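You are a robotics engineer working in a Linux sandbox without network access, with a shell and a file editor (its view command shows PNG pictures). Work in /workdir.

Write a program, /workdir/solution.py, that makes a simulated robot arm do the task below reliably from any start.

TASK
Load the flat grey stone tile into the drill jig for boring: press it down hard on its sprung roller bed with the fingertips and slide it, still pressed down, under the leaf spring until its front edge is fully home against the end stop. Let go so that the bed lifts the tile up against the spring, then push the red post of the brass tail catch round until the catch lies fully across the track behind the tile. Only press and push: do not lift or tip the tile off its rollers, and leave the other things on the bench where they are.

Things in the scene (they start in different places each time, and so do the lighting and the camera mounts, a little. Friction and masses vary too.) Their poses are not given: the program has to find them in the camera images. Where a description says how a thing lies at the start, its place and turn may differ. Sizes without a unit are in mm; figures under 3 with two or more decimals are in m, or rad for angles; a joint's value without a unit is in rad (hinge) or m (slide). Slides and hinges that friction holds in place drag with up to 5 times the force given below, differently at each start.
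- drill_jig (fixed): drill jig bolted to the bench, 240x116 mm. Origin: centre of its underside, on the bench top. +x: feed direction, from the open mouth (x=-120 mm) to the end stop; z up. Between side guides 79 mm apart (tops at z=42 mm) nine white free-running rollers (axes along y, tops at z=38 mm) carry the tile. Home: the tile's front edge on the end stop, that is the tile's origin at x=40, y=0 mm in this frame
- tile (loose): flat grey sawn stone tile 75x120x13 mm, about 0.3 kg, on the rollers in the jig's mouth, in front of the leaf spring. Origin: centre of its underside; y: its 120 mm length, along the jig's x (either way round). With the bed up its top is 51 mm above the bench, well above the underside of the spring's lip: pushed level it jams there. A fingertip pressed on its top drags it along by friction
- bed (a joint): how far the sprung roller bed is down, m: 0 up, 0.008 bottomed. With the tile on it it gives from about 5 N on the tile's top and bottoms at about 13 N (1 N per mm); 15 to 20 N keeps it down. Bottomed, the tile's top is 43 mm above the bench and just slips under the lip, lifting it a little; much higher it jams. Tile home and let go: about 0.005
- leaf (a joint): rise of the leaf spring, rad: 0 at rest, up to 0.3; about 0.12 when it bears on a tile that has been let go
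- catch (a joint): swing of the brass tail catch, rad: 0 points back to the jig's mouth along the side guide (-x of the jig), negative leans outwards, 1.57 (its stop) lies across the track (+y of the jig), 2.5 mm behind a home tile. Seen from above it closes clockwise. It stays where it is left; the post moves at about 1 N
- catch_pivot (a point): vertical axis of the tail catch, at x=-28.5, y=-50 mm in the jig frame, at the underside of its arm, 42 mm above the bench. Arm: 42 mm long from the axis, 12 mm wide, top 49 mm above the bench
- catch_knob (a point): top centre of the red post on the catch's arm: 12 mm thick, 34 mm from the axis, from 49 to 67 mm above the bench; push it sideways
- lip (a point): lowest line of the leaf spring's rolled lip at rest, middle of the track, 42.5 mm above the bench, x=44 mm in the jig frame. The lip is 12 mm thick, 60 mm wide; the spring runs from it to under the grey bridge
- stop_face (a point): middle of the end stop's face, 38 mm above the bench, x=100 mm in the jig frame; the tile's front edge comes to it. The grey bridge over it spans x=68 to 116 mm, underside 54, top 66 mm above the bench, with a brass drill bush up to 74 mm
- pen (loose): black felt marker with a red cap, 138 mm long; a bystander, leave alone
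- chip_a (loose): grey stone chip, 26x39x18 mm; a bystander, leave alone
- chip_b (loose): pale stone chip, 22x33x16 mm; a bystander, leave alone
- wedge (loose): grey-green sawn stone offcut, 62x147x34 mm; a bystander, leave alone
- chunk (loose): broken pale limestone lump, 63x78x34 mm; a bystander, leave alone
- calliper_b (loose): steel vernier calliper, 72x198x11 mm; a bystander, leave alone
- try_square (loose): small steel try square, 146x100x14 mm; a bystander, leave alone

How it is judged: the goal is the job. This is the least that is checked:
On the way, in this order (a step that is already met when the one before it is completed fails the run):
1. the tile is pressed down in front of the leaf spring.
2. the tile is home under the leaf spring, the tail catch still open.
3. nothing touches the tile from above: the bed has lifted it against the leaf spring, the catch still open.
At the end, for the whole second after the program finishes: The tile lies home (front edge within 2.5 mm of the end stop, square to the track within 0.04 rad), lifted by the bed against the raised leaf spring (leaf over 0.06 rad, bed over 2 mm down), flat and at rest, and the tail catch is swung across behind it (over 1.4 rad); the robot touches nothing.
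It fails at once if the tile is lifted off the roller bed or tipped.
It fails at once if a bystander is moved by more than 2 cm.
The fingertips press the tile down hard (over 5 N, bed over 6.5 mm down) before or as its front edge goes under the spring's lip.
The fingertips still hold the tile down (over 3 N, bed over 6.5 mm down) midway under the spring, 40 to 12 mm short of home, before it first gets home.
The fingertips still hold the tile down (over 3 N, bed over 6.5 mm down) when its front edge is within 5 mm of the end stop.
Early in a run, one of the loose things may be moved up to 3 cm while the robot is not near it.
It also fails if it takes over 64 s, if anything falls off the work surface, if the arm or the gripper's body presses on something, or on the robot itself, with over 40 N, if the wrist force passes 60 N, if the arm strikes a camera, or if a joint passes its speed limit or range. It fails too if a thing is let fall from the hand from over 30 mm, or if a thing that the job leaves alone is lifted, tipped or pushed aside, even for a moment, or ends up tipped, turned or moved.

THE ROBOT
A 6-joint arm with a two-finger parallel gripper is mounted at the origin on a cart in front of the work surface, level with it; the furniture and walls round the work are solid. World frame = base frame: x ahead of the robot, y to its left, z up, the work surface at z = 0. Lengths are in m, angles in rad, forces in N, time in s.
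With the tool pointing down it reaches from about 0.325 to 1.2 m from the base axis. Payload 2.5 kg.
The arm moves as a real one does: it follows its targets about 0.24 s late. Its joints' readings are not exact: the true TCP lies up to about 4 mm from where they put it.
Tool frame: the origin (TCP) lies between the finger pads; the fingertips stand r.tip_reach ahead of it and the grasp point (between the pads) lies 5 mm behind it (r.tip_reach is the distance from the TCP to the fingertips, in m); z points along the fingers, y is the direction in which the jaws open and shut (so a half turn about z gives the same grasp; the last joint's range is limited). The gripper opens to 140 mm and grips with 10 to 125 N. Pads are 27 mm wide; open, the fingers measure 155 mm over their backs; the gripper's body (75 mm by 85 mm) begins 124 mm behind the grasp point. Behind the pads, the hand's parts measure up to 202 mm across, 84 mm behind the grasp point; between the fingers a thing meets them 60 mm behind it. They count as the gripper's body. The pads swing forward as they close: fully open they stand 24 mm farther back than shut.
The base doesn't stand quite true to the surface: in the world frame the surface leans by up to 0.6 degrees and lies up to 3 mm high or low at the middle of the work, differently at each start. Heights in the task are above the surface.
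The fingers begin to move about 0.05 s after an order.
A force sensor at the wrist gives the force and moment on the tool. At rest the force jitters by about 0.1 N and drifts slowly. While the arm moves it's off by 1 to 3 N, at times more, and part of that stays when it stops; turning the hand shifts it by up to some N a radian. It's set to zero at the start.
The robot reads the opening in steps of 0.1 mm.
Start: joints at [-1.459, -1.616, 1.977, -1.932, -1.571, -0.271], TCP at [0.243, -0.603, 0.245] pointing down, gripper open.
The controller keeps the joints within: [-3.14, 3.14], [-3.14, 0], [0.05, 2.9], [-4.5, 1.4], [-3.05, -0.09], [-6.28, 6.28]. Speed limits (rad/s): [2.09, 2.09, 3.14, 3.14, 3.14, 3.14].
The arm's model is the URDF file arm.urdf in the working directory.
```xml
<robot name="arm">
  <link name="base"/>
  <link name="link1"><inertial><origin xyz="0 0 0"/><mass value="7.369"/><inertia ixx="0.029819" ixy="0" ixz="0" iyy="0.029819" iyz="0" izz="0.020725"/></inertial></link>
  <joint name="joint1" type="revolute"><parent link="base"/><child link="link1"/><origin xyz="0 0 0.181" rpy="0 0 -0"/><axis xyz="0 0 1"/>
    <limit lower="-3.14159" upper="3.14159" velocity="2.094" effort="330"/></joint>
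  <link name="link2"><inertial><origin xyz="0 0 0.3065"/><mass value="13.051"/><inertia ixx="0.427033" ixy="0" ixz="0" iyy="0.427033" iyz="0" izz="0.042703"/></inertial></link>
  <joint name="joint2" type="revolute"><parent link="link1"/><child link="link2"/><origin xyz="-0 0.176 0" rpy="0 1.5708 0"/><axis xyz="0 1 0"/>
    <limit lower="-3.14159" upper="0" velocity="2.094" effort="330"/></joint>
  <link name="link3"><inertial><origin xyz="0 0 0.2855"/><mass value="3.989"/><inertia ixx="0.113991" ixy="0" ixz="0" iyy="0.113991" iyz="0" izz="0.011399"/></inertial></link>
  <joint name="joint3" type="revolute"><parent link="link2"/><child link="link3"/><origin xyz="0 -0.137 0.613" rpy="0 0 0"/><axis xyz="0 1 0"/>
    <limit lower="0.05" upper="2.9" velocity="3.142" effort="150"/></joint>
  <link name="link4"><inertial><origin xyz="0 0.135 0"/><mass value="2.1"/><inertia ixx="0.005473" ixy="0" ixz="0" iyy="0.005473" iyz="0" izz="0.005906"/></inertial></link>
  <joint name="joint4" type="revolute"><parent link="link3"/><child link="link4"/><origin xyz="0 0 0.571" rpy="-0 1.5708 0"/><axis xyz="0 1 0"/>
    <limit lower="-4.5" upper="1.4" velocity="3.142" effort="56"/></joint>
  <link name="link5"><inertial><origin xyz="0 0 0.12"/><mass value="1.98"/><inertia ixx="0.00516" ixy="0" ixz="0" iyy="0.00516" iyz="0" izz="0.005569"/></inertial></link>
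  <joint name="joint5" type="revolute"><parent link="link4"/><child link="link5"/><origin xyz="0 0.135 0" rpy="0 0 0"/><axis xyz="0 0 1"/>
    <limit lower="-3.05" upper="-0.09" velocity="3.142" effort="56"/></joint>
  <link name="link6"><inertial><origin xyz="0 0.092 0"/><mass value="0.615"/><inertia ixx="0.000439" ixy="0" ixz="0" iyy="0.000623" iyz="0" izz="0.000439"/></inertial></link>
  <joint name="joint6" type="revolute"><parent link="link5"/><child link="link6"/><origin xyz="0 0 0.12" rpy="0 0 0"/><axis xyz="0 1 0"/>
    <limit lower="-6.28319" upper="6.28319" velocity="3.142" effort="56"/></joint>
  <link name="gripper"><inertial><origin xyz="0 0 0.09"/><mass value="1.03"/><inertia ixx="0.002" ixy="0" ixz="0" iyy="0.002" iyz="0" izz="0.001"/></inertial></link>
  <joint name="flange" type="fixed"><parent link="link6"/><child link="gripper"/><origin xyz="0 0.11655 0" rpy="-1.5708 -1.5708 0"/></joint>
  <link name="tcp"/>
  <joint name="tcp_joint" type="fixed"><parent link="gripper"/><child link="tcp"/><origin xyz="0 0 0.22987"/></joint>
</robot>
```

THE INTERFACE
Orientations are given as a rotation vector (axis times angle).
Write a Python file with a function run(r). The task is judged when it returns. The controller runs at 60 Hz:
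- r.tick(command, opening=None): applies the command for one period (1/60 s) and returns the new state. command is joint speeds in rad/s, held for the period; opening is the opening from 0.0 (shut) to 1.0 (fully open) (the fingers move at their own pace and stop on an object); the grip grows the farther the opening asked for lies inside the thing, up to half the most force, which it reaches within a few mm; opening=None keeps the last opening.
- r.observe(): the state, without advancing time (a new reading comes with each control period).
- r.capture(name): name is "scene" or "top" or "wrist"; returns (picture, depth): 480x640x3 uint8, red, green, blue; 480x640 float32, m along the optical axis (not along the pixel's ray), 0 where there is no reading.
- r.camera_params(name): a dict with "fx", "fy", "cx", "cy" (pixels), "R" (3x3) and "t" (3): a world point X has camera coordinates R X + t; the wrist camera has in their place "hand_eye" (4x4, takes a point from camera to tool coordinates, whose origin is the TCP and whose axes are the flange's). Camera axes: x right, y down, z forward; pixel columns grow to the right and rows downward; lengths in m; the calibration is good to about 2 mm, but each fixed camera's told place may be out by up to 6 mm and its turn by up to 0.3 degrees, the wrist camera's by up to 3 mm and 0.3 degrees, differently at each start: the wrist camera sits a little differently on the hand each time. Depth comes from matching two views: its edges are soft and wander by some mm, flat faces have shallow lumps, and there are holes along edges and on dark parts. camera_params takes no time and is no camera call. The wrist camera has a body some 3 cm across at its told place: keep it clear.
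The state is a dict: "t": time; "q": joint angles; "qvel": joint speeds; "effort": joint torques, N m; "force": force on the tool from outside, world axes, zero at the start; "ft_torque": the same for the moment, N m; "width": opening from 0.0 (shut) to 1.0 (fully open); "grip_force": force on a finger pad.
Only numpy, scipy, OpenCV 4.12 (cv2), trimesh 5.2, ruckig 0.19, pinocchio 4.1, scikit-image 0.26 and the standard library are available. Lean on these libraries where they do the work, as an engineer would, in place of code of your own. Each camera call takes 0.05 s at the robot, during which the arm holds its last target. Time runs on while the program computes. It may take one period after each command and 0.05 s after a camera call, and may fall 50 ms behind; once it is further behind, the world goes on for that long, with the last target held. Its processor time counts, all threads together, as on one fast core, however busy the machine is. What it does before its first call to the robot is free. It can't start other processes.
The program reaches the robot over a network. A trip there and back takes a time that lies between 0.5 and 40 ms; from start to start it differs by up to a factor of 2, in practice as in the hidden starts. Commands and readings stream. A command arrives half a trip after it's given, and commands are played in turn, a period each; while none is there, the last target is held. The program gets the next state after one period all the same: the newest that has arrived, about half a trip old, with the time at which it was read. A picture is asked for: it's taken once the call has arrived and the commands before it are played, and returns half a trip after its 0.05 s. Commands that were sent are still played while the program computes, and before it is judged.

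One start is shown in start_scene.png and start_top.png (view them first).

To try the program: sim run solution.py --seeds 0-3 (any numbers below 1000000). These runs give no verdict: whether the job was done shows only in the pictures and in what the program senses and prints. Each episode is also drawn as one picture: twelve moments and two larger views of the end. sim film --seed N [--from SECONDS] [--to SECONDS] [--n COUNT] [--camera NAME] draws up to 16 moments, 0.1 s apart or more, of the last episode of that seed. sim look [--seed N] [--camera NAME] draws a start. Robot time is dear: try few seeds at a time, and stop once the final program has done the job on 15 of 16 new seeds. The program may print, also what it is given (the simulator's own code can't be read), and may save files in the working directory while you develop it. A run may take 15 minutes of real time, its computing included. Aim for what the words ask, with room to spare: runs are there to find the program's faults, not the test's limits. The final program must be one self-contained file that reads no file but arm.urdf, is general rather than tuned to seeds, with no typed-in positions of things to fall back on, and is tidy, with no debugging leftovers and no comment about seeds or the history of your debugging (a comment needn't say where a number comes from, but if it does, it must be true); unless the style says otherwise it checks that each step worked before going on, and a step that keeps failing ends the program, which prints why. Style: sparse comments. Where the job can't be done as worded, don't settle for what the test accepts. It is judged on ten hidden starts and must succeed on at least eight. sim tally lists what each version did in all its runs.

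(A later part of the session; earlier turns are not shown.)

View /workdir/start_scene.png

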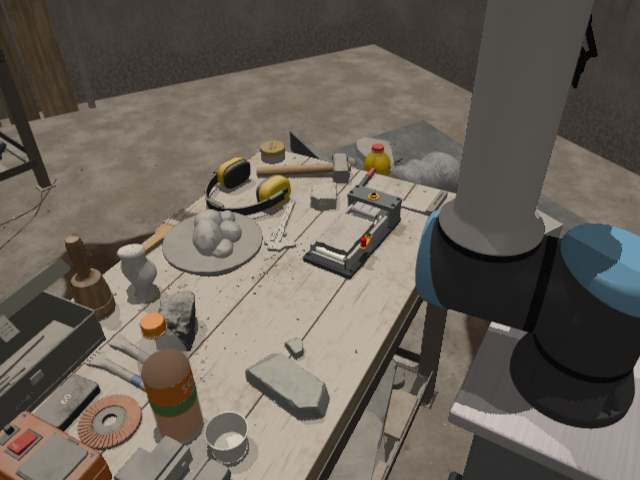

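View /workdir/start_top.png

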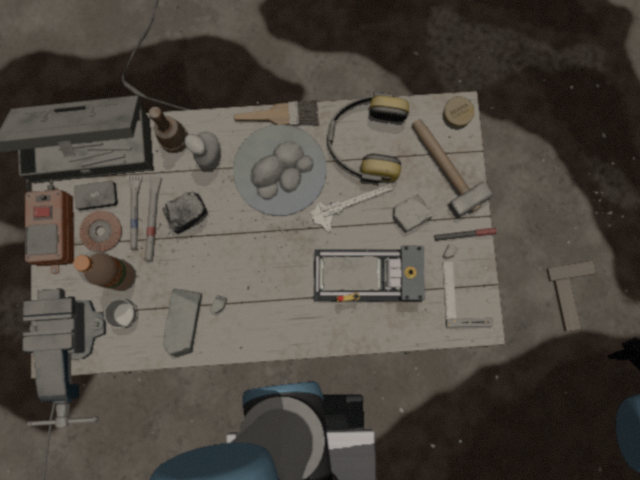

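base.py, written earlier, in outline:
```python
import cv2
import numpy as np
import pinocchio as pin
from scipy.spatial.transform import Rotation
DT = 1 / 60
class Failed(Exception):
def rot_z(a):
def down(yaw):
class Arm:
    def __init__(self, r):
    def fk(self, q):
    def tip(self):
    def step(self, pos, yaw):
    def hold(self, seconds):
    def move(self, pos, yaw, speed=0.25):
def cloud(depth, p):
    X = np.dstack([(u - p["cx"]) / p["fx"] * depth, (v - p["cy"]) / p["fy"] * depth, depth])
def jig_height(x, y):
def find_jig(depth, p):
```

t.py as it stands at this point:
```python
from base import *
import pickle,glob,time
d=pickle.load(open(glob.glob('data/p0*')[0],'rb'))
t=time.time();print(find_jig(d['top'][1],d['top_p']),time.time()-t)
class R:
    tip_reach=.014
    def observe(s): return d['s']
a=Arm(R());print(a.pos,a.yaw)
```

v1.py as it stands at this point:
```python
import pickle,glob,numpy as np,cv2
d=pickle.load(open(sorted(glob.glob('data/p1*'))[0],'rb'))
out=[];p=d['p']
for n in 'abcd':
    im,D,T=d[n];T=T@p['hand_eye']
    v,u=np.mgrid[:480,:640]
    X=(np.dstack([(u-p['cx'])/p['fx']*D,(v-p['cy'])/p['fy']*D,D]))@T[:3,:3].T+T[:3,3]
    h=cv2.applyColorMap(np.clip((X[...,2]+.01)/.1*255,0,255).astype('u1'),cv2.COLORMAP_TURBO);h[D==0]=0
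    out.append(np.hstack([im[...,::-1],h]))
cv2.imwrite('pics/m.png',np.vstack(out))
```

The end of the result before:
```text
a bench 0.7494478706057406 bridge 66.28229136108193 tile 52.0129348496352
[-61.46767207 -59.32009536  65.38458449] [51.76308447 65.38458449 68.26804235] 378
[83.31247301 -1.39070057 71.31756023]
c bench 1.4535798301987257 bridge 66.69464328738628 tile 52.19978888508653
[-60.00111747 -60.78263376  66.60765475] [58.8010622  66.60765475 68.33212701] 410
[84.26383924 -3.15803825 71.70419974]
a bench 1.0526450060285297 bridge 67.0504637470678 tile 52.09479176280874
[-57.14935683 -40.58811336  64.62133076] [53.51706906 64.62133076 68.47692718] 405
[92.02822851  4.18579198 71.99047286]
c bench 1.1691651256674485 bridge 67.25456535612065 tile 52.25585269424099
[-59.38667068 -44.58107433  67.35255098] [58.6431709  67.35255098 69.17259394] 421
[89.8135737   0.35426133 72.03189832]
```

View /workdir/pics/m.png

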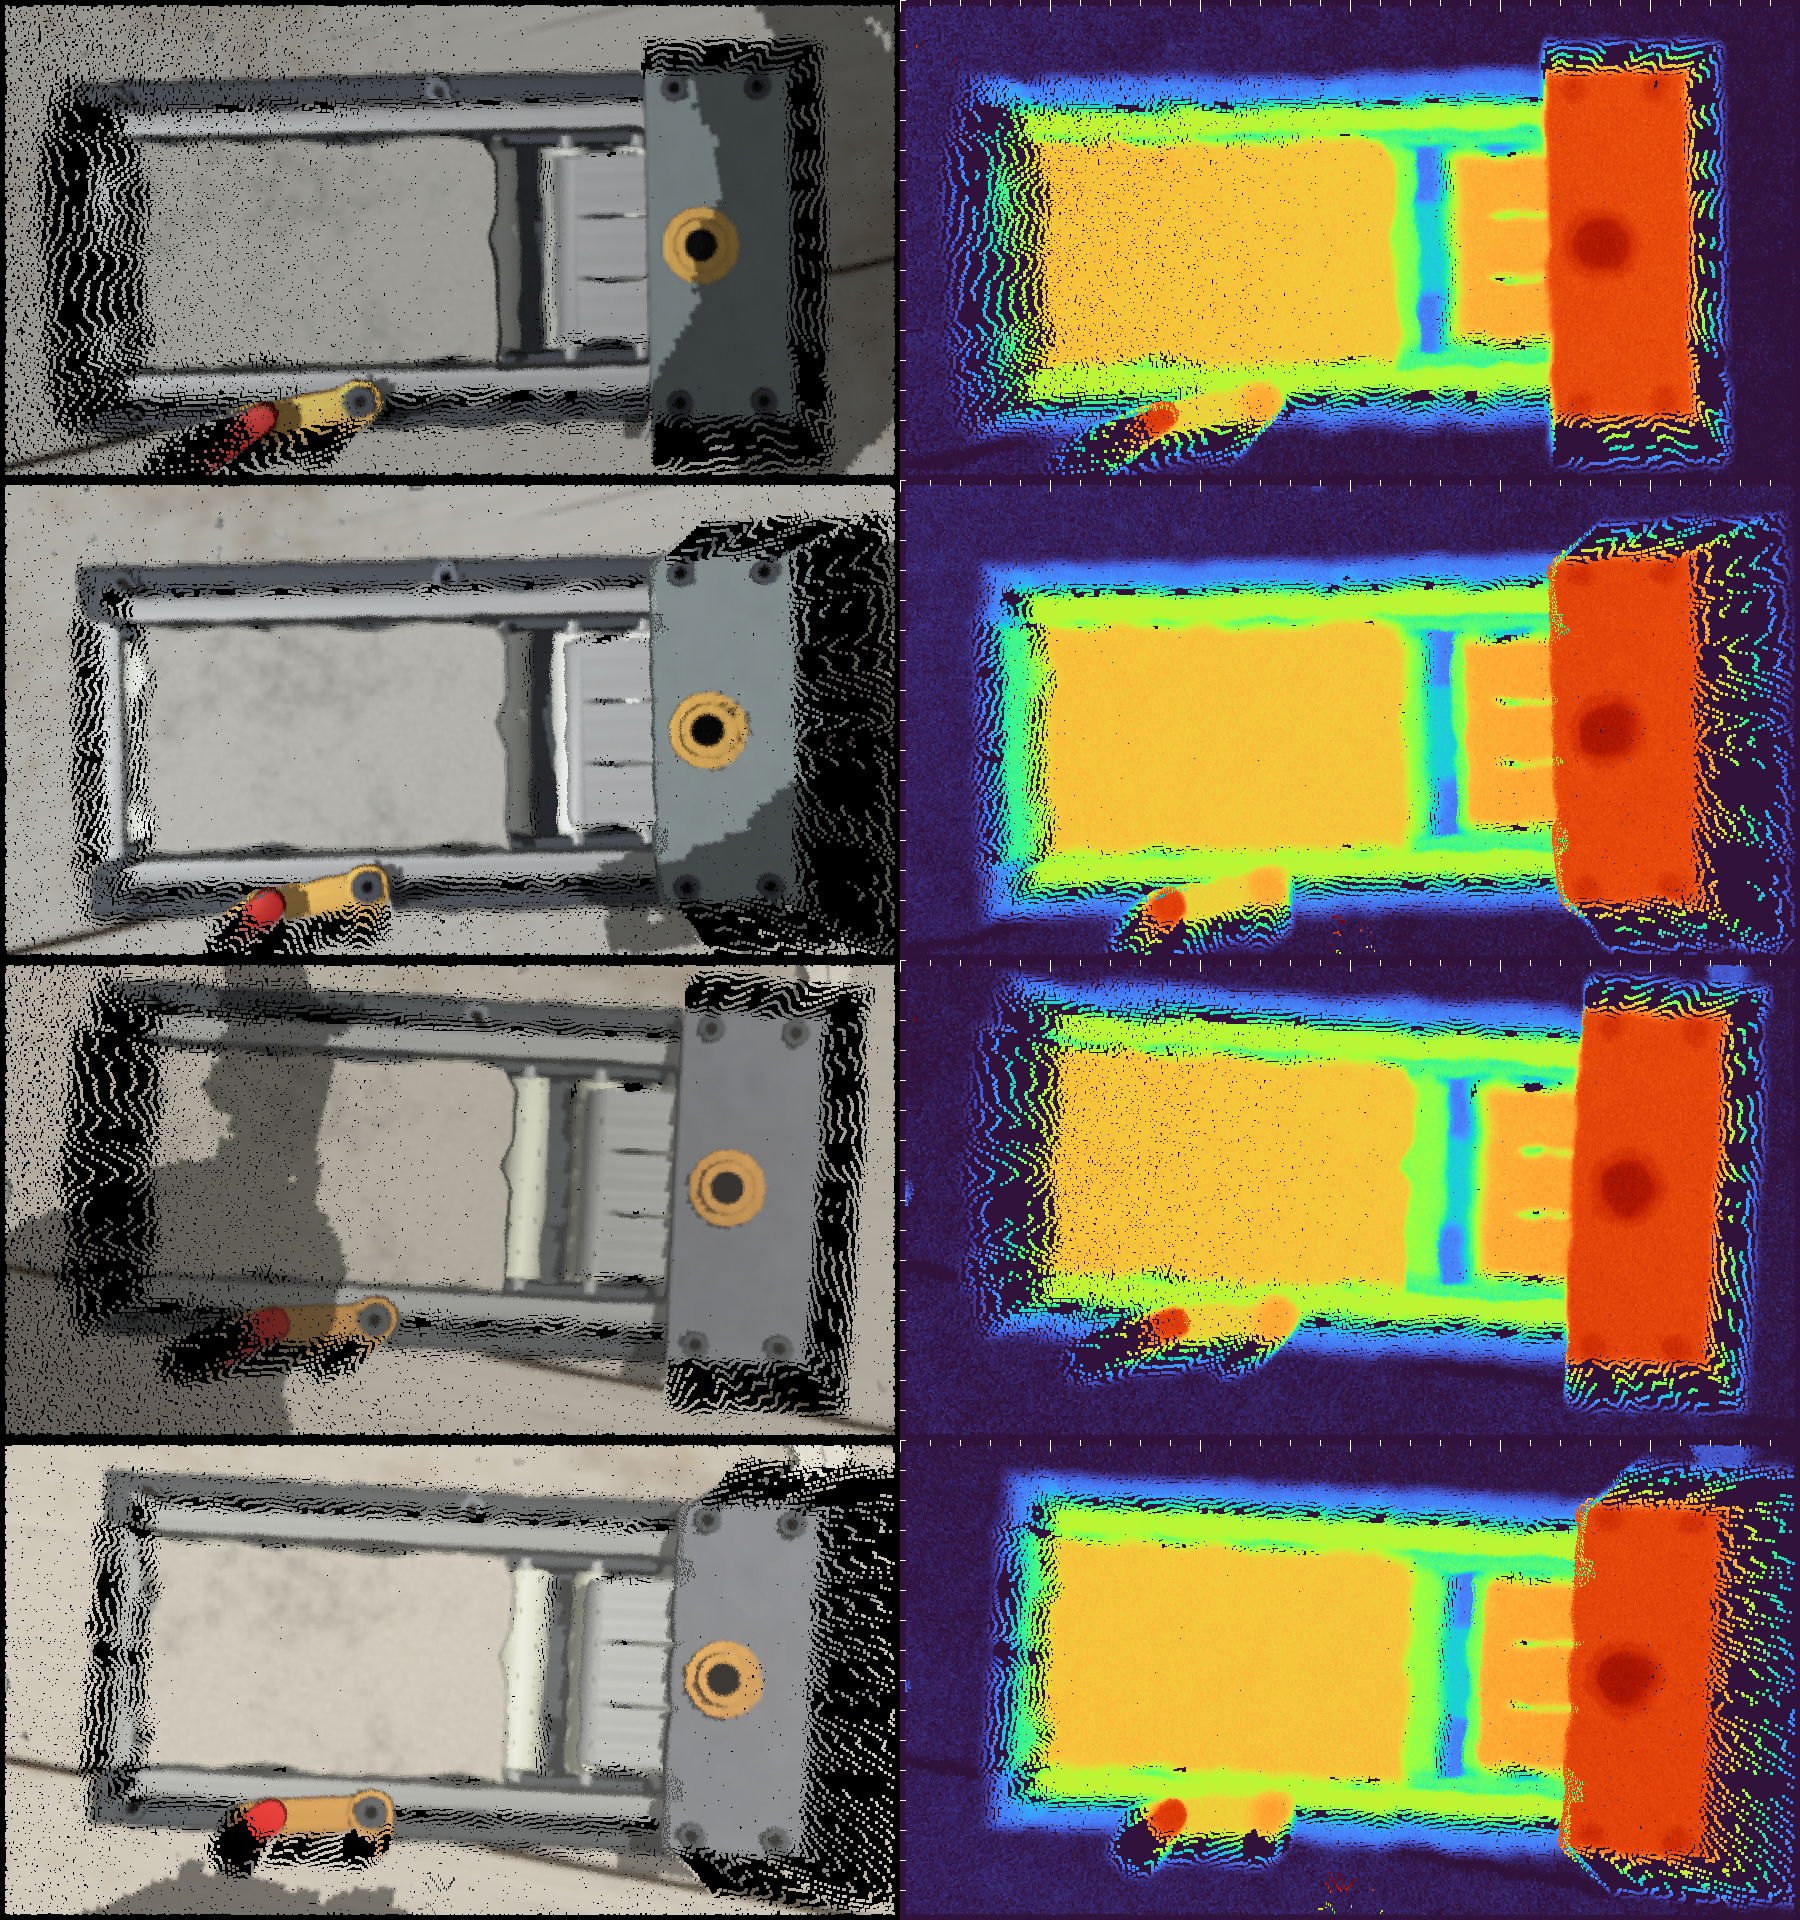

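```bash
cd /workdir; cat > vis.py <<'E'

class Jig:
    """The jig's frame in the world."""

    def __init__(self, origin, yaw):
        self.origin, self.yaw = np.array(origin, float), yaw

    def world(self, point):
        return self.origin + np.asarray(point) @ rot_z(self.yaw).T

    def local(self, point):
        return (point - self.origin) @ rot_z(self.yaw)


class View:
    """A wrist picture, read along rays through points given in the jig's frame."""

    def __init__(self, picture, depth, params, tool):
        cam = tool @ params["hand_eye"]
        self.params = dict(params, R=cam[:3, :3].T, t=-cam[:3, :3].T @ cam[:3, 3])
        self.hsv = cv2.cvtColor(picture, cv2.COLOR_RGB2HSV)
        nearest = ndimage.distance_transform_edt(depth == 0, return_distances=False, return_indices=True)
        self.z = cloud(depth[tuple(nearest)], self.params)[..., 2].astype(np.float32)

    def sample(self, image, jig, xs, ys, z, interpolation=cv2.INTER_LINEAR):
        p = self.params
        grid = np.stack(np.broadcast_arrays(xs[:, None], ys[None, :], z), -1)
        c = (jig.world(grid) @ p["R"].T + p["t"]).astype(np.float32)
        u = float(p["fx"]) * c[..., 0] / c[..., 2] + float(p["cx"])
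        v = float(p["fy"]) * c[..., 1] / c[..., 2] + float(p["cy"])
        return cv2.remap(image, u, v, interpolation)

    def heights(self, jig, xs, ys, z):
        return self.sample(self.z, jig, xs, ys, z) - jig.origin[2]


def span(a, b, step=0.0005):
    return np.linspace(a, b, round(abs(b - a) / step) + 1)


def first_rise(coords, profiles, level):
    """Where each row of profiles first climbs through level; nan if it doesn't."""
    rises = (profiles[:, :-1] < level) & (profiles[:, 1:] >= level)
    i = rises.argmax(1)
    return np.where(rises.any(1), (coords[i] + coords[i + 1]) / 2, np.nan)


def refine_jig(view, jig):
    """Height and x from the bridge, y and yaw from the side guides' outer edges."""
    for _ in range(3):
        dz = np.median(view.heights(jig, span(0.080, 0.104), span(-0.045, 0.045), BRIDGE_TOP)) - BRIDGE_TOP
        jig = Jig(jig.origin + [0, 0, dz], jig.yaw)
        xs = np.r_[span(-0.105, -0.085, 0.002), span(-0.005, 0.050, 0.002)]
        ys = span(0.068, 0.030)
        left, right = (first_rise(s * ys, view.heights(jig, xs, s * ys, GUIDE_TOP), 0.030) for s in (1, -1))
        width = left - right
        good = abs(width - np.nanmedian(width)) < 0.003
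        slope, dy = stats.theilslopes(((left + right) / 2)[good], xs[good], method='joint')[:2]
        jig = Jig(jig.world([0, dy, 0]), jig.yaw + np.arctan(slope))
        xs = span(0.050, 0.090)
        ys = np.r_[span(-0.047, -0.041), span(0.041, 0.047)]
        edge = first_rise(xs, view.heights(jig, xs, ys, BRIDGE_TOP).T, (GUIDE_TOP + BRIDGE_TOP) / 2)
        jig = Jig(jig.world([np.nanmedian(edge) - BRIDGE_EDGE, 0, 0]), jig.yaw)
        if DBG: print('  ',dz,dy,slope,np.nanmedian(edge),np.nanmedian(width),good.mean())
    return jig


def find_tile(view, jig):
    """The tile's rear edge and the height of its top."""
    ys = span(-0.028, 0.028)
    top = np.median(view.heights(jig, span(-0.012, 0.0), ys, 0.049))
    xs = span(-0.125, 0.0)
    rear = first_rise(xs, view.heights(jig, xs, ys, top).T, top - 0.006)
    xs = span(0.036, -0.02)
    front = first_rise(xs, view.heights(jig, xs, ys, top).T, top - 0.006)
    if DBG: print('  ',np.nanpercentile(rear,[10,25,50,75,90]),np.nanpercentile(front,[10,25,50,75,90]))
    return np.nanpercentile(rear, 25), top


def find_catch(view, jig):
    xs, ys = span(-0.080, -0.010), span(-0.095, 0.0)
    h, s, v = cv2.split(view.sample(view.hsv, jig, xs, ys, POST_TOP - 0.003, cv2.INTER_NEAREST))
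    red = ((h < 8) | (h > 170)) & (s > 100) & (v > 25)
    labels, n = ndimage.label(red)
    i, j = np.nonzero(labels == 1 + np.argmax(np.bincount(labels[red])[1:]))
    d = np.array([xs[i].mean(), ys[j].mean()]) - PIVOT
    if DBG: print('  ',len(i),np.linalg.norm(d))
    return np.arctan2(d[1], -d[0])
E
cat > t.py <<'E'
from base import *
from scipy import ndimage,stats
import pickle,glob,time
BRIDGE_TOP=.066;GUIDE_TOP=.042;BRIDGE_EDGE=.068;POST_TOP=.067;PIVOT=np.array([-.0285,-.05]);DBG=1
def cloud(depth, p):
    v, u = np.mgrid[:depth.shape[0], :depth.shape[1]]
    X = np.dstack([(u - p["cx"]) / p["fx"] * depth, (v - p["cy"]) / p["fy"] * depth, depth])
    return ((X - p["t"]) @ p["R"])
exec(open('vis.py').read())
for f in sorted(glob.glob('data/p1*')):
  d=pickle.load(open(f,'rb'));xy,yaw=d['jig']
  for n in 'ac':
    im,D,T=d[n];t=time.time();v=View(im,D,d['p'],T);j=refine_jig(v,Jig(np.r_[xy,0],yaw))
    print(j.origin,j.yaw,find_tile(v,j),find_catch(v,j),time.time()-t)
E
python t.py
```

```text
   0.0002814974784851043 -0.00329365233267756 0.017329413999895828 0.06575 0.0945 1.0
   3.419071435928345e-05 0.0 0.0 0.06825 0.0945 1.0
   -1.3396143913269043e-05 0.0 0.0 0.06775 0.0945 1.0
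   [-0.10075 -0.09975 -0.09925 -0.09875 -0.09825] [0.01675 0.01775 0.01825 0.01875 0.01925]
   671 0.032286714438503256
[ 4.79608642e-01 -5.97058087e-02  3.02292049e-04] -1.7280015724058881 (np.float64(-0.09975), np.float64(0.0515455718934536)) -0.15990503819852292 0.049481868743896484
   0.0008143704533576934 -0.0049791666666666665 0.020833333333333356 0.06475 0.0945 0.975
   2.1770596504211426e-05 -0.0002500000000000002 0.0 0.06825 0.0945 0.95
   -6.750226020812988e-06 0.0002500000000000002 0.0 0.06775 0.09425 0.95
   [-0.09775 -0.09725 -0.09675 -0.09525 -0.09425] [0.01985 0.02075 0.02125 0.02125 0.02175]
   554 0.030171096844686957
[ 0.47809405 -0.05842369  0.00082939] -1.7244989319581123 (np.float64(-0.09725), np.float64(0.051198751091957095)) -0.16976648055192947 0.03064751625061035
   0.0012112852334976165 0.009046954655218676 -0.052589213844915494 0.07425 0.0945 0.875
   -0.00011501461267471313 0.0 0.0 0.06825 0.0945 0.975
   -4.000961780548096e-06 0.0 0.0 0.06775 0.0945 1.0
   [-0.10565 -0.10425 -0.10375 -0.10325 -0.10275] [0.01235 0.01375 0.01425 0.01475 0.01525]
   702 0.03247583362665517
[0.49746967 0.04855327 0.00109227] -1.378991044960932 (np.float64(-0.10425), np.float64(0.05093123427033425)) -0.08433966715557219 0.03122425079345703
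   0.0014024075269699066 0.004541902727695841 -0.0502970853875903 0.07075000000000001 0.095 0.9
   -2.156198024749756e-05 -0.0002114506498068144 -0.002458728486125749 0.06775 0.0945 0.95
   8.285045623779297e-06 0.0 0.0 0.06825 0.0945 0.95
   [-0.10275 -0.10225 -0.10225 -0.10075 -0.09975] [0.01485 0.01575 0.01575 0.01625 0.01675]
   552 0.031637367572818334
[0.49222991 0.05085964 0.00138913] -1.379163690895817 (np.float64(-0.10225000000000001), np.float64(0.050860271215438846)) -0.07479560925771708 0.03145194053649902
```

```bash
cd /workdir; cat > solution.py <<'E'
"""Press a stone tile down, slide it home in the drill jig, and close the tail catch."""
import cv2
import numpy as np
import pinocchio as pin
from scipy import ndimage

cv2.setNumThreads(1)
DT = 1 / 60

# The jig and the tile, in the jig's frame.
GUIDE_TOP, GUIDE_SPAN = 0.042, 0.095
BRIDGE_TOP, BRIDGE_EDGE = 0.066, 0.068
PIVOT = np.array([-0.0285, -0.050])
POST_ARM, POST_RADIUS, POST_MIDDLE = 0.034, 0.006, 0.058
CATCH_STOP = 1.57
TILE_LENGTH, TILE_HOME = 0.120, 0.040
BED_TRAVEL = 0.008

FINGER_THICKNESS = 0.0075
PRESS_FORCE = 19.0
PRESS_OFFSET = -0.028       # from the tile's centre, so that the fingers stop short of the lip
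PUSH_HEIGHT = 0.056
CLEAR_HEIGHT = 0.095
VIEW_HEIGHT = 0.135
FORCE_LIMIT = 42.0
TRIES = 3


class Failed(Exception):
    pass


def rot_z(angle):
    return pin.rpy.rpyToMatrix(0.0, 0.0, float(angle))


def span(a, b, step=0.0005):
    return np.linspace(a, b, round(abs(b - a) / step) + 1)


class Jig:
    """The jig's frame in the world."""

    def __init__(self, origin, yaw):
        self.origin, self.yaw = np.array(origin, float), yaw
        self.axes = rot_z(yaw)

    def world(self, point):
        return self.origin + np.asarray(point) @ self.axes.T

    def local(self, point):
        return (point - self.origin) @ self.axes


class Arm:
    """Steers the shut fingers' tip, with the tool pointing down."""

    def __init__(self, r):
        self.r = r
        self.model = pin.buildModelFromUrdf("arm.urdf")
        self.data = self.model.createData()
        self.frame = self.model.getFrameId("tcp")
        self.to_tip = pin.SE3(np.eye(3), np.array([0, 0, r.tip_reach]))
        self.state = r.observe()
        self.q = np.array(self.state["q"])
        self.target = self.tip()
        axes = self.tool(self.q).rotation
        self.yaw = np.arctan2(axes[1, 0], axes[0, 0])
        self.opening = 1.0
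        self.force = np.zeros(3)
        self.force_zero = np.zeros(3)

    def tool(self, q):
        pin.framesForwardKinematics(self.model, self.data, np.asarray(q))
        return self.data.oMf[self.frame].copy()

    def tip(self):
        return (self.tool(self.state["q"]) * self.to_tip).translation.copy()

    def step(self, target, yaw):
        goal = pin.SE3(rot_z(yaw) @ np.diag([1.0, -1.0, -1.0]), np.array(target)) * self.to_tip.inverse()
        q = self.q.copy()
        for _ in range(2):
            error = pin.log6(self.tool(q).actInv(goal)).vector
            q += np.linalg.solve(pin.computeFrameJacobian(self.model, self.data, q, self.frame), error)
        speed = (q - self.q) / DT
        speed /= max(1.0, np.max(np.abs(speed) / (0.7 * self.model.velocityLimit)))
        self.state = self.r.tick(speed, self.opening)
        self.q = self.q + speed * DT
        self.target, self.yaw = np.array(target), yaw
        self.force += 0.4 * (self.state["force"] - self.force_zero - self.force)

    def hold(self, seconds):
        for _ in range(round(seconds / DT)):
            self.step(self.target, self.yaw)

    def move(self, target, yaw=None, speed=0.22):
        start, start_yaw = self.target, self.yaw
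        turn = 0.0 if yaw is None else yaw - start_yaw
        duration = max(np.linalg.norm(target - start) / speed, abs(turn) / 0.9, 0.5)
        for s in span(0, duration, DT)[1:]:
            s = (s / duration) ** 3 * (10 - 15 * s / duration + 6 * (s / duration) ** 2)
            self.step(start + s * (target - start), start_yaw + s * turn)

    def rise(self, height):
        self.move(np.r_[self.target[:2], max(height, self.target[2])])

    def await_fingers(self):
        for _ in range(round(3.0 / DT)):
            if abs(self.state["width"] - self.opening) < 0.01:
                return
            self.hold(DT)
        raise Failed("the fingers do not reach their opening")

    def zero_force(self):
        self.hold(0.4)
        readings = []
        for _ in range(10):
            self.hold(DT)
            readings.append(self.state["force"])
        self.force_zero, self.force = np.mean(readings, 0), np.zeros(3)


def cloud(depth, p):
    v, u = np.mgrid[:depth.shape[0], :depth.shape[1]]
    points = np.dstack([(u - p["cx"]) / p["fx"] * depth, (v - p["cy"]) / p["fy"] * depth, depth])
    return (points - p["t"]) @ p["R"]


def jig_relief(x, y):
    z = np.zeros(x.shape, np.float32)
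    z[(abs(x) < 0.120) & (abs(y) < 0.055)] = 0.040
    z[(x > -0.105) & (x < BRIDGE_EDGE) & (abs(y) < 0.038)] = 0.049
    z[(x > BRIDGE_EDGE) & (x < 0.118) & (abs(y) < 0.058)] = BRIDGE_TOP
    return z


def search_jig(r):
    """Match the jig's relief against the top camera's height map, at every place and turn."""
    cell, corner, shape, half = 0.005, np.array([0.15, -0.7]), (190, 280), 30
    depth = r.capture("top")[1]
    points = cloud(depth, r.camera_params("top"))[depth > 0]
    cells = np.floor((points[:, :2] - corner) / cell).astype(int)
    inside = ((cells >= 0) & (cells < shape)).all(1)
    index = np.ravel_multi_index(cells[inside].T, shape)
    count = np.bincount(index, minlength=np.prod(shape))
    total = np.bincount(index, np.clip(points[inside, 2], 0, 0.12), np.prod(shape))
    height = (total / np.maximum(count, 1)).reshape(shape).astype(np.float32)
    gx, gy = np.mgrid[-half:half + 1, -half:half + 1] * cell
    matches = []
    for yaw in np.radians(np.arange(-180, 180, 4)):
        x, y = np.cos(yaw) * gx + np.sin(yaw) * gy, np.cos(yaw) * gy - np.sin(yaw) * gx
        mask = ((abs(x) < 0.135) & (abs(y) < 0.075)).astype(np.float32)
        cost = cv2.matchTemplate(height, jig_relief(x, y), cv2.TM_SQDIFF, mask=mask) / mask.sum()
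        matches.append((cost.min(), yaw, np.unravel_index(cost.argmin(), cost.shape)))
    cost, yaw, at = min(matches)
    if cost > 0.018 ** 2:
        raise Failed("the top camera does not show the jig")
    return Jig(np.r_[corner + (np.array(at) + half + 0.5) * cell, 0.0], yaw)


class View:
    """A wrist picture, read along the rays through a level grid in the jig's frame."""

    def __init__(self, picture, depth, params, tool):
        pose = tool @ params["hand_eye"]
        self.params = dict(params, R=pose[:3, :3].T, t=-pose[:3, :3].T @ pose[:3, 3])
        self.hsv = cv2.cvtColor(picture, cv2.COLOR_RGB2HSV)
        nearest = ndimage.distance_transform_edt(depth == 0, return_distances=False, return_indices=True)
        self.z = cloud(depth[tuple(nearest)], self.params)[..., 2].astype(np.float32)

    def sample(self, image, jig, xs, ys, z, interpolation):
        p = self.params
        grid = np.stack(np.broadcast_arrays(xs[:, None], ys[None, :], z), -1)
        c = jig.world(grid) @ p["R"].T + p["t"]
        u = p["fx"] * c[..., 0] / c[..., 2] + p["cx"]
        v = p["fy"] * c[..., 1] / c[..., 2] + p["cy"]
        return cv2.remap(image, u.astype(np.float32), v.astype(np.float32), interpolation)

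    def heights(self, jig, xs, ys, z):
        return self.sample(self.z, jig, xs, ys, z, cv2.INTER_LINEAR) - jig.origin[2]

    def colours(self, jig, xs, ys, z):
        return cv2.split(self.sample(self.hsv, jig, xs, ys, z, cv2.INTER_NEAREST))


def first_rise(coords, profiles, level, what):
    """Where each row of profiles first climbs through level, nan where it doesn't."""
    rises = (profiles[:, :-1] < level) & (profiles[:, 1:] >= level)
    found, i = rises.any(1), rises.argmax(1)
    if found.mean() < 0.6:
        raise Failed(f"the wrist camera does not show {what}")
    return np.where(found, (coords[i] + coords[i + 1]) / 2, np.nan)


def refine_jig(view, jig):
    """Height and x come from the bridge, y and yaw from the side guides' outer edges."""
    for _ in range(3):
        top = np.median(view.heights(jig, span(0.082, 0.102), span(-0.045, 0.045), BRIDGE_TOP))
        jig = Jig(jig.world([0, 0, top - BRIDGE_TOP]), jig.yaw)

        xs = np.r_[span(-0.100, -0.082, 0.002), span(-0.004, 0.050, 0.002)]
        ys = span(0.072, 0.024)
        left, right = (first_rise(y, view.heights(jig, xs, y, GUIDE_TOP), 0.030, "the side guides")
                       for y in (ys, -ys))
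        good = abs(left - right - GUIDE_SPAN) < 0.004
        if good.mean() < 0.4:
            raise Failed("the side guides do not fit the jig")
        slope, shift = np.polyfit(xs[good], (left + right)[good] / 2, 1)
        jig = Jig(jig.world([0, shift, 0]), jig.yaw + np.arctan(slope))

        xs, ys = span(0.045, 0.095), np.r_[span(-0.047, -0.041), span(0.041, 0.047)]
        edge = first_rise(xs, view.heights(jig, xs, ys, BRIDGE_TOP).T, (GUIDE_TOP + BRIDGE_TOP) / 2, "the bridge")
        jig = Jig(jig.world([np.nanmedian(edge) - BRIDGE_EDGE, 0, 0]), jig.yaw)
    return jig


def find_tile(view, jig):
    """The x of the tile's centre, from its rear edge, and the height of its top."""
    ys = span(0.0, 0.030)
    top = np.median(view.heights(jig, span(-0.012, -0.002), ys, 0.049))
    if not 0.042 < top < 0.055:
        raise Failed("the tile is not on the rollers")
    xs = span(-0.125, 0.0)
    rear = first_rise(xs, view.heights(jig, xs, ys, top).T, top - 0.006, "the tile's rear edge")
    return np.nanpercentile(rear, 25) + TILE_LENGTH / 2, top


def find_catch(view, jig):
    """The catch's swing, from its red post."""
    xs, ys = span(-0.080, -0.010), span(-0.095, 0.0)
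    hue, saturation, value = view.colours(jig, xs, ys, POST_MIDDLE)
    red = ((hue < 8) | (hue > 170)) & (saturation > 100) & (value > 25)
    if red.sum() < 150:
        raise Failed("the wrist camera does not show the red post")
    labels = ndimage.label(red)[0]
    i, j = np.nonzero(labels == np.bincount(labels[red]).argmax())
    dx, dy = np.array([xs[i].mean(), ys[j].mean()]) - PIVOT
    if abs(np.hypot(dx, dy) - POST_ARM) > 0.006:
        raise Failed("the red post is not on the catch's circle")
    return np.arctan2(dy, -dx)


def survey(arm, jig):
    """Look down between the open fingers. Returns the jig, the tile's x and top, and the catch's swing."""
    camera = arm.r.camera_params("wrist")
    eye = camera["hand_eye"][:3, 3]
    arm.opening = 1.0
    for attempt in range(TRIES):
        arm.move(jig.world([0.058 - eye[0], eye[1], VIEW_HEIGHT + 0.015 * attempt]), jig.yaw)
        arm.await_fingers()
        arm.hold(0.6)
        view = View(*arm.r.capture("wrist"), camera, arm.tool(arm.state["q"]).homogeneous)
        try:
            seen = refine_jig(view, jig)
            return seen, *find_tile(view, seen), find_catch(view, seen)
        except Failed as error:
            reason = error
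    raise reason


def press_step(arm, jig, feed):
    """One period of feeding along the track while the height keeps up the pressing force."""
    if np.linalg.norm(arm.force) > FORCE_LIMIT:
        raise Failed("too much force on the tile")
    force = arm.force @ jig.axes
    sideways = 0.0001 * (force[1] - np.clip(force[1], -2, 2))
    upward = 0.00012 * (force[2] - PRESS_FORCE)
    arm.step(arm.target + jig.axes @ [feed, sideways, upward] * DT, arm.yaw)


def press_tile(arm, jig, tile_x, tile_top):
    arm.opening = 0.0
    arm.move(jig.world([tile_x + PRESS_OFFSET, 0, CLEAR_HEIGHT]), jig.yaw)
    arm.await_fingers()
    arm.move(jig.world([tile_x + PRESS_OFFSET, 0, tile_top + 0.009]), speed=0.06)
    arm.zero_force()
    while arm.force[2] < 3.0:
        if jig.local(arm.target)[2] < tile_top - 0.012:
            raise Failed("the fingertips do not meet the tile")
        arm.step(arm.target - [0, 0, 0.008 * DT], arm.yaw)
    touch = arm.tip()[2]
    arm.move(np.r_[arm.target[:2], touch - 0.007], speed=0.006)
    for _ in range(round(6.0 / DT)):
        press_step(arm, jig, 0.0)
        if arm.force[2] > PRESS_FORCE - 2:
            return
    raise Failed("the bed does not bottom")


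def slide_tile(arm, jig):
    home = TILE_HOME + PRESS_OFFSET
    while (left := home - jig.local(arm.target)[0]) > -0.005:
        press_step(arm, jig, np.clip(1.0 * (left - 0.003), 0.004, 0.018))
    for _ in range(30):
        press_step(arm, jig, 0.0)


def release_tile(arm, jig):
    arm.move(arm.target + [0, 0, 0.010], speed=0.010)
    arm.rise(jig.origin[2] + CLEAR_HEIGHT)


def behind_post(jig, swing, height):
    """The fingertips' place and yaw when the back of a finger lies flat against the post."""
    radial, tangent = np.array([-np.cos(swing), np.sin(swing)]), np.array([np.sin(swing), np.cos(swing)])
    place = PIVOT + POST_ARM * radial - (POST_RADIUS + FINGER_THICKNESS) * tangent
    return jig.world([*place, height]), jig.yaw - swing


def close_catch(arm, jig, swing):
    swing -= 0.3
    arm.opening = 0.0
    arm.move(*behind_post(jig, swing, CLEAR_HEIGHT))
    arm.await_fingers()
    arm.move(*behind_post(jig, swing, PUSH_HEIGHT), speed=0.04)
    arm.zero_force()
    while swing < CATCH_STOP + 0.2:
        swing += np.clip(1.5 * (CATCH_STOP - 0.15 - swing), 0.08, 0.5) * DT
        arm.step(*behind_post(jig, swing, PUSH_HEIGHT))
        if np.linalg.norm(arm.force) > 10:
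            break
    arm.move(*behind_post(jig, swing - 0.25, PUSH_HEIGHT))
    arm.rise(jig.origin[2] + CLEAR_HEIGHT)


def run(r):
    arm = Arm(r)
    try:
        jig = search_jig(r)
        arm.move(jig.world([0, 0, 0.22]), jig.yaw, speed=0.3)
        jig, tile_x, tile_top, swing = survey(arm, jig)
        press_tile(arm, jig, tile_x, tile_top)
        slide_tile(arm, jig)
        release_tile(arm, jig)
        jig, tile_x, tile_top, swing = survey(arm, jig)
        close_catch(arm, jig, swing)
        jig, tile_x, tile_top, swing = survey(arm, jig)
    except Failed as error:
        print("Stopped:", error)
E
cat > dbg_tail.py <<'E'

import pickle,time,os
LOG=[];EV=[];SHOTS=[];JIG=[None]
_step=Arm.step
def step(self,t,y):
    _step(self,t,y); LOG.append(np.r_[self.state['t'],self.target,self.tip(),self.state['force']-self.force_zero,self.yaw,self.state['width']])
Arm.step=step
_vi=View.__init__
def vi(self,*a): SHOTS.append(a); _vi(self,*a)
View.__init__=vi
def wrap(n):
    f=globals()[n]
    def g(arm,*a):
        t0=arm.state['t']; o=f(arm,*a); EV.append((n,t0,arm.state['t']))
        if n=='survey':
            if JIG[0] is None: JIG[0]=(o[0].origin,o[0].yaw)
            print('%5.1f survey'%arm.state['t'],np.round(o[0].origin*1000,1),round(o[0].yaw,4),'tile %.1f top %.1f swing %.3f'%(o[1]*1e3,o[2]*1e3,o[3]))
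        return o
    globals()[n]=g
for n in('survey','press_tile','slide_tile','release_tile','close_catch'): wrap(n)
_run=run
def run(r):
    try: _run(r)
    finally: pickle.dump(dict(log=np.array(LOG),ev=EV,shots=SHOTS,jig=JIG[0]),open('data/r_%d.pkl'%(time.time()*100),'wb'))
E
cat > plot.py <<'E'
import pickle,glob,sys,numpy as np,cv2
from scipy.spatial.transform import Rotation
n=int(sys.argv[1]);rows=[]
for f in sorted(glob.glob('data/r_*'))[-n:]:
    d=pickle.load(open(f,'rb'));L=d['log'];o,yaw=d['jig'];R=Rotation.from_rotvec([0,0,yaw]).as_matrix()
    F=L[:,7:10]@R;P=(L[:,4:7]-o)@R*1000;t=L[:,0];H=400 if n<5 else 240
    im=np.full((H,1800,3),255,'u1');t0=5;t1=t[-1]
    X=lambda t:(t-t0)/(t1-t0)*1800;Y=lambda v:H*.5-v*H/60
    for v in range(-25,30,5): cv2.line(im,(0,int(Y(v))),(1800,int(Y(v))),(150,)*3 if v==0 else(220,)*3);cv2.putText(im,str(v),(0,int(Y(v))),0,.35,(0,0,0))
    for s in range(t0,int(t1)+1): cv2.putText(im,str(s),(int(X(s)),H-3),0,.35,(0,0,0))
    for e in d['ev']: cv2.line(im,(int(X(e[1])),0),(int(X(e[1])),H),(0,0,0));cv2.putText(im,e[0],(int(X(e[1])),12),0,.4,(0,0,0))
    for v,c in((F[:,0],(0,0,255)),(F[:,1],(0,160,0)),(F[:,2],(255,0,0)),(P[:,2]-50,(200,0,200)),(P[:,0]/4,(0,160,200))):
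        cv2.polylines(im,[np.c_[X(t),Y(v)].astype('i4')],0,c)
    rows.append(im)
cv2.imwrite('pics/m.png',np.vstack(rows))
E
cat solution.py dbg_tail.py > dbg.py; sim run dbg.py --seeds 1-2; python plot.py 2
```

View /workdir/pics/m.png

```text
seed 1: ran (35.33 s, 0.34 s of it while the program computed)
  peaks (forces smoothed over 0.04 s; joint_speed as a share of its limit): {'wrist_N': 41.36, 'joint_speed': 0.53}
  printed:
      3.8 survey [497.1  49.    1.4] -1.3796 tile -44.2 top 50.9 swing -0.104
     20.4 survey [497.4  48.3   1.2] -1.3808 tile 39.2 top 45.2 swing -0.110
     33.9 survey [497.5  48.    1.2] -1.3785 tile 39.7 top 45.2 swing 1.533
seed 2: ran (35.68 s, 0.33 s of it while the program computed)
  peaks (forces smoothed over 0.04 s; joint_speed as a share of its limit): {'wrist_N': 35.62, 'joint_speed': 0.53}
  printed:
      3.5 survey [479.5 -59.7   0.5] -1.726 tile -40.3 top 51.6 swing -0.177
     20.6 survey [479.4 -59.9   0.5] -1.7261 tile 40.7 top 46.5 swing -0.177
     34.3 survey [479.5 -59.7   0.5] -1.729 tile 41.2 top 46.5 swing 1.535
seed 1 drawn, picture: /workdir/pics/film_5_1.png
seed 2 drawn, picture: /workdir/pics/film_5_2.png
2 run
```

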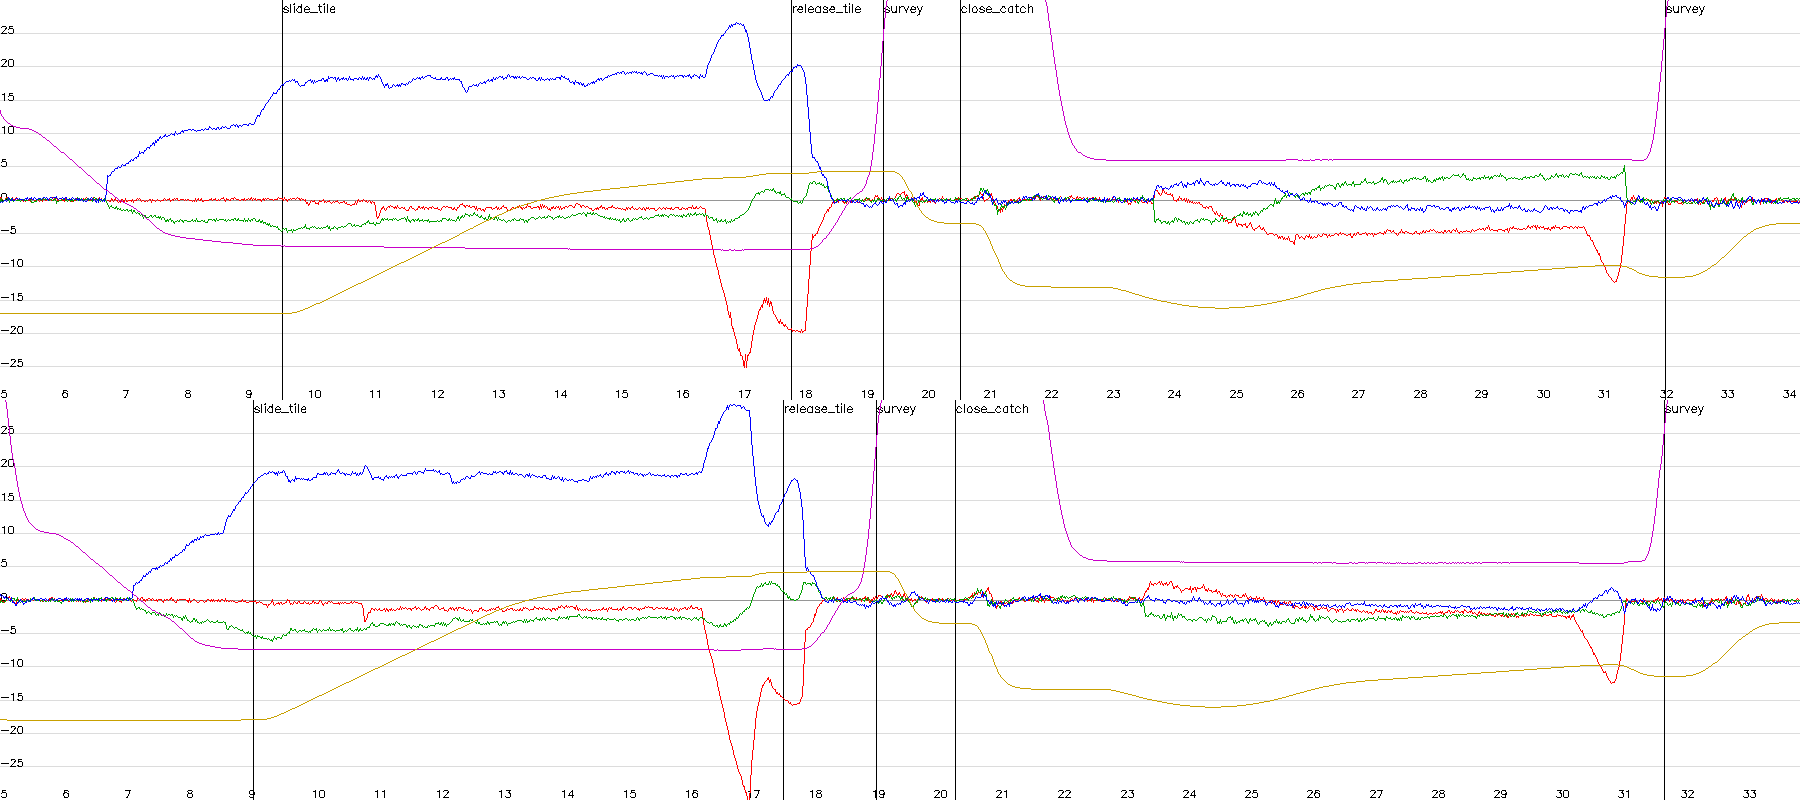

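View /workdir/pics/film_5_1.png

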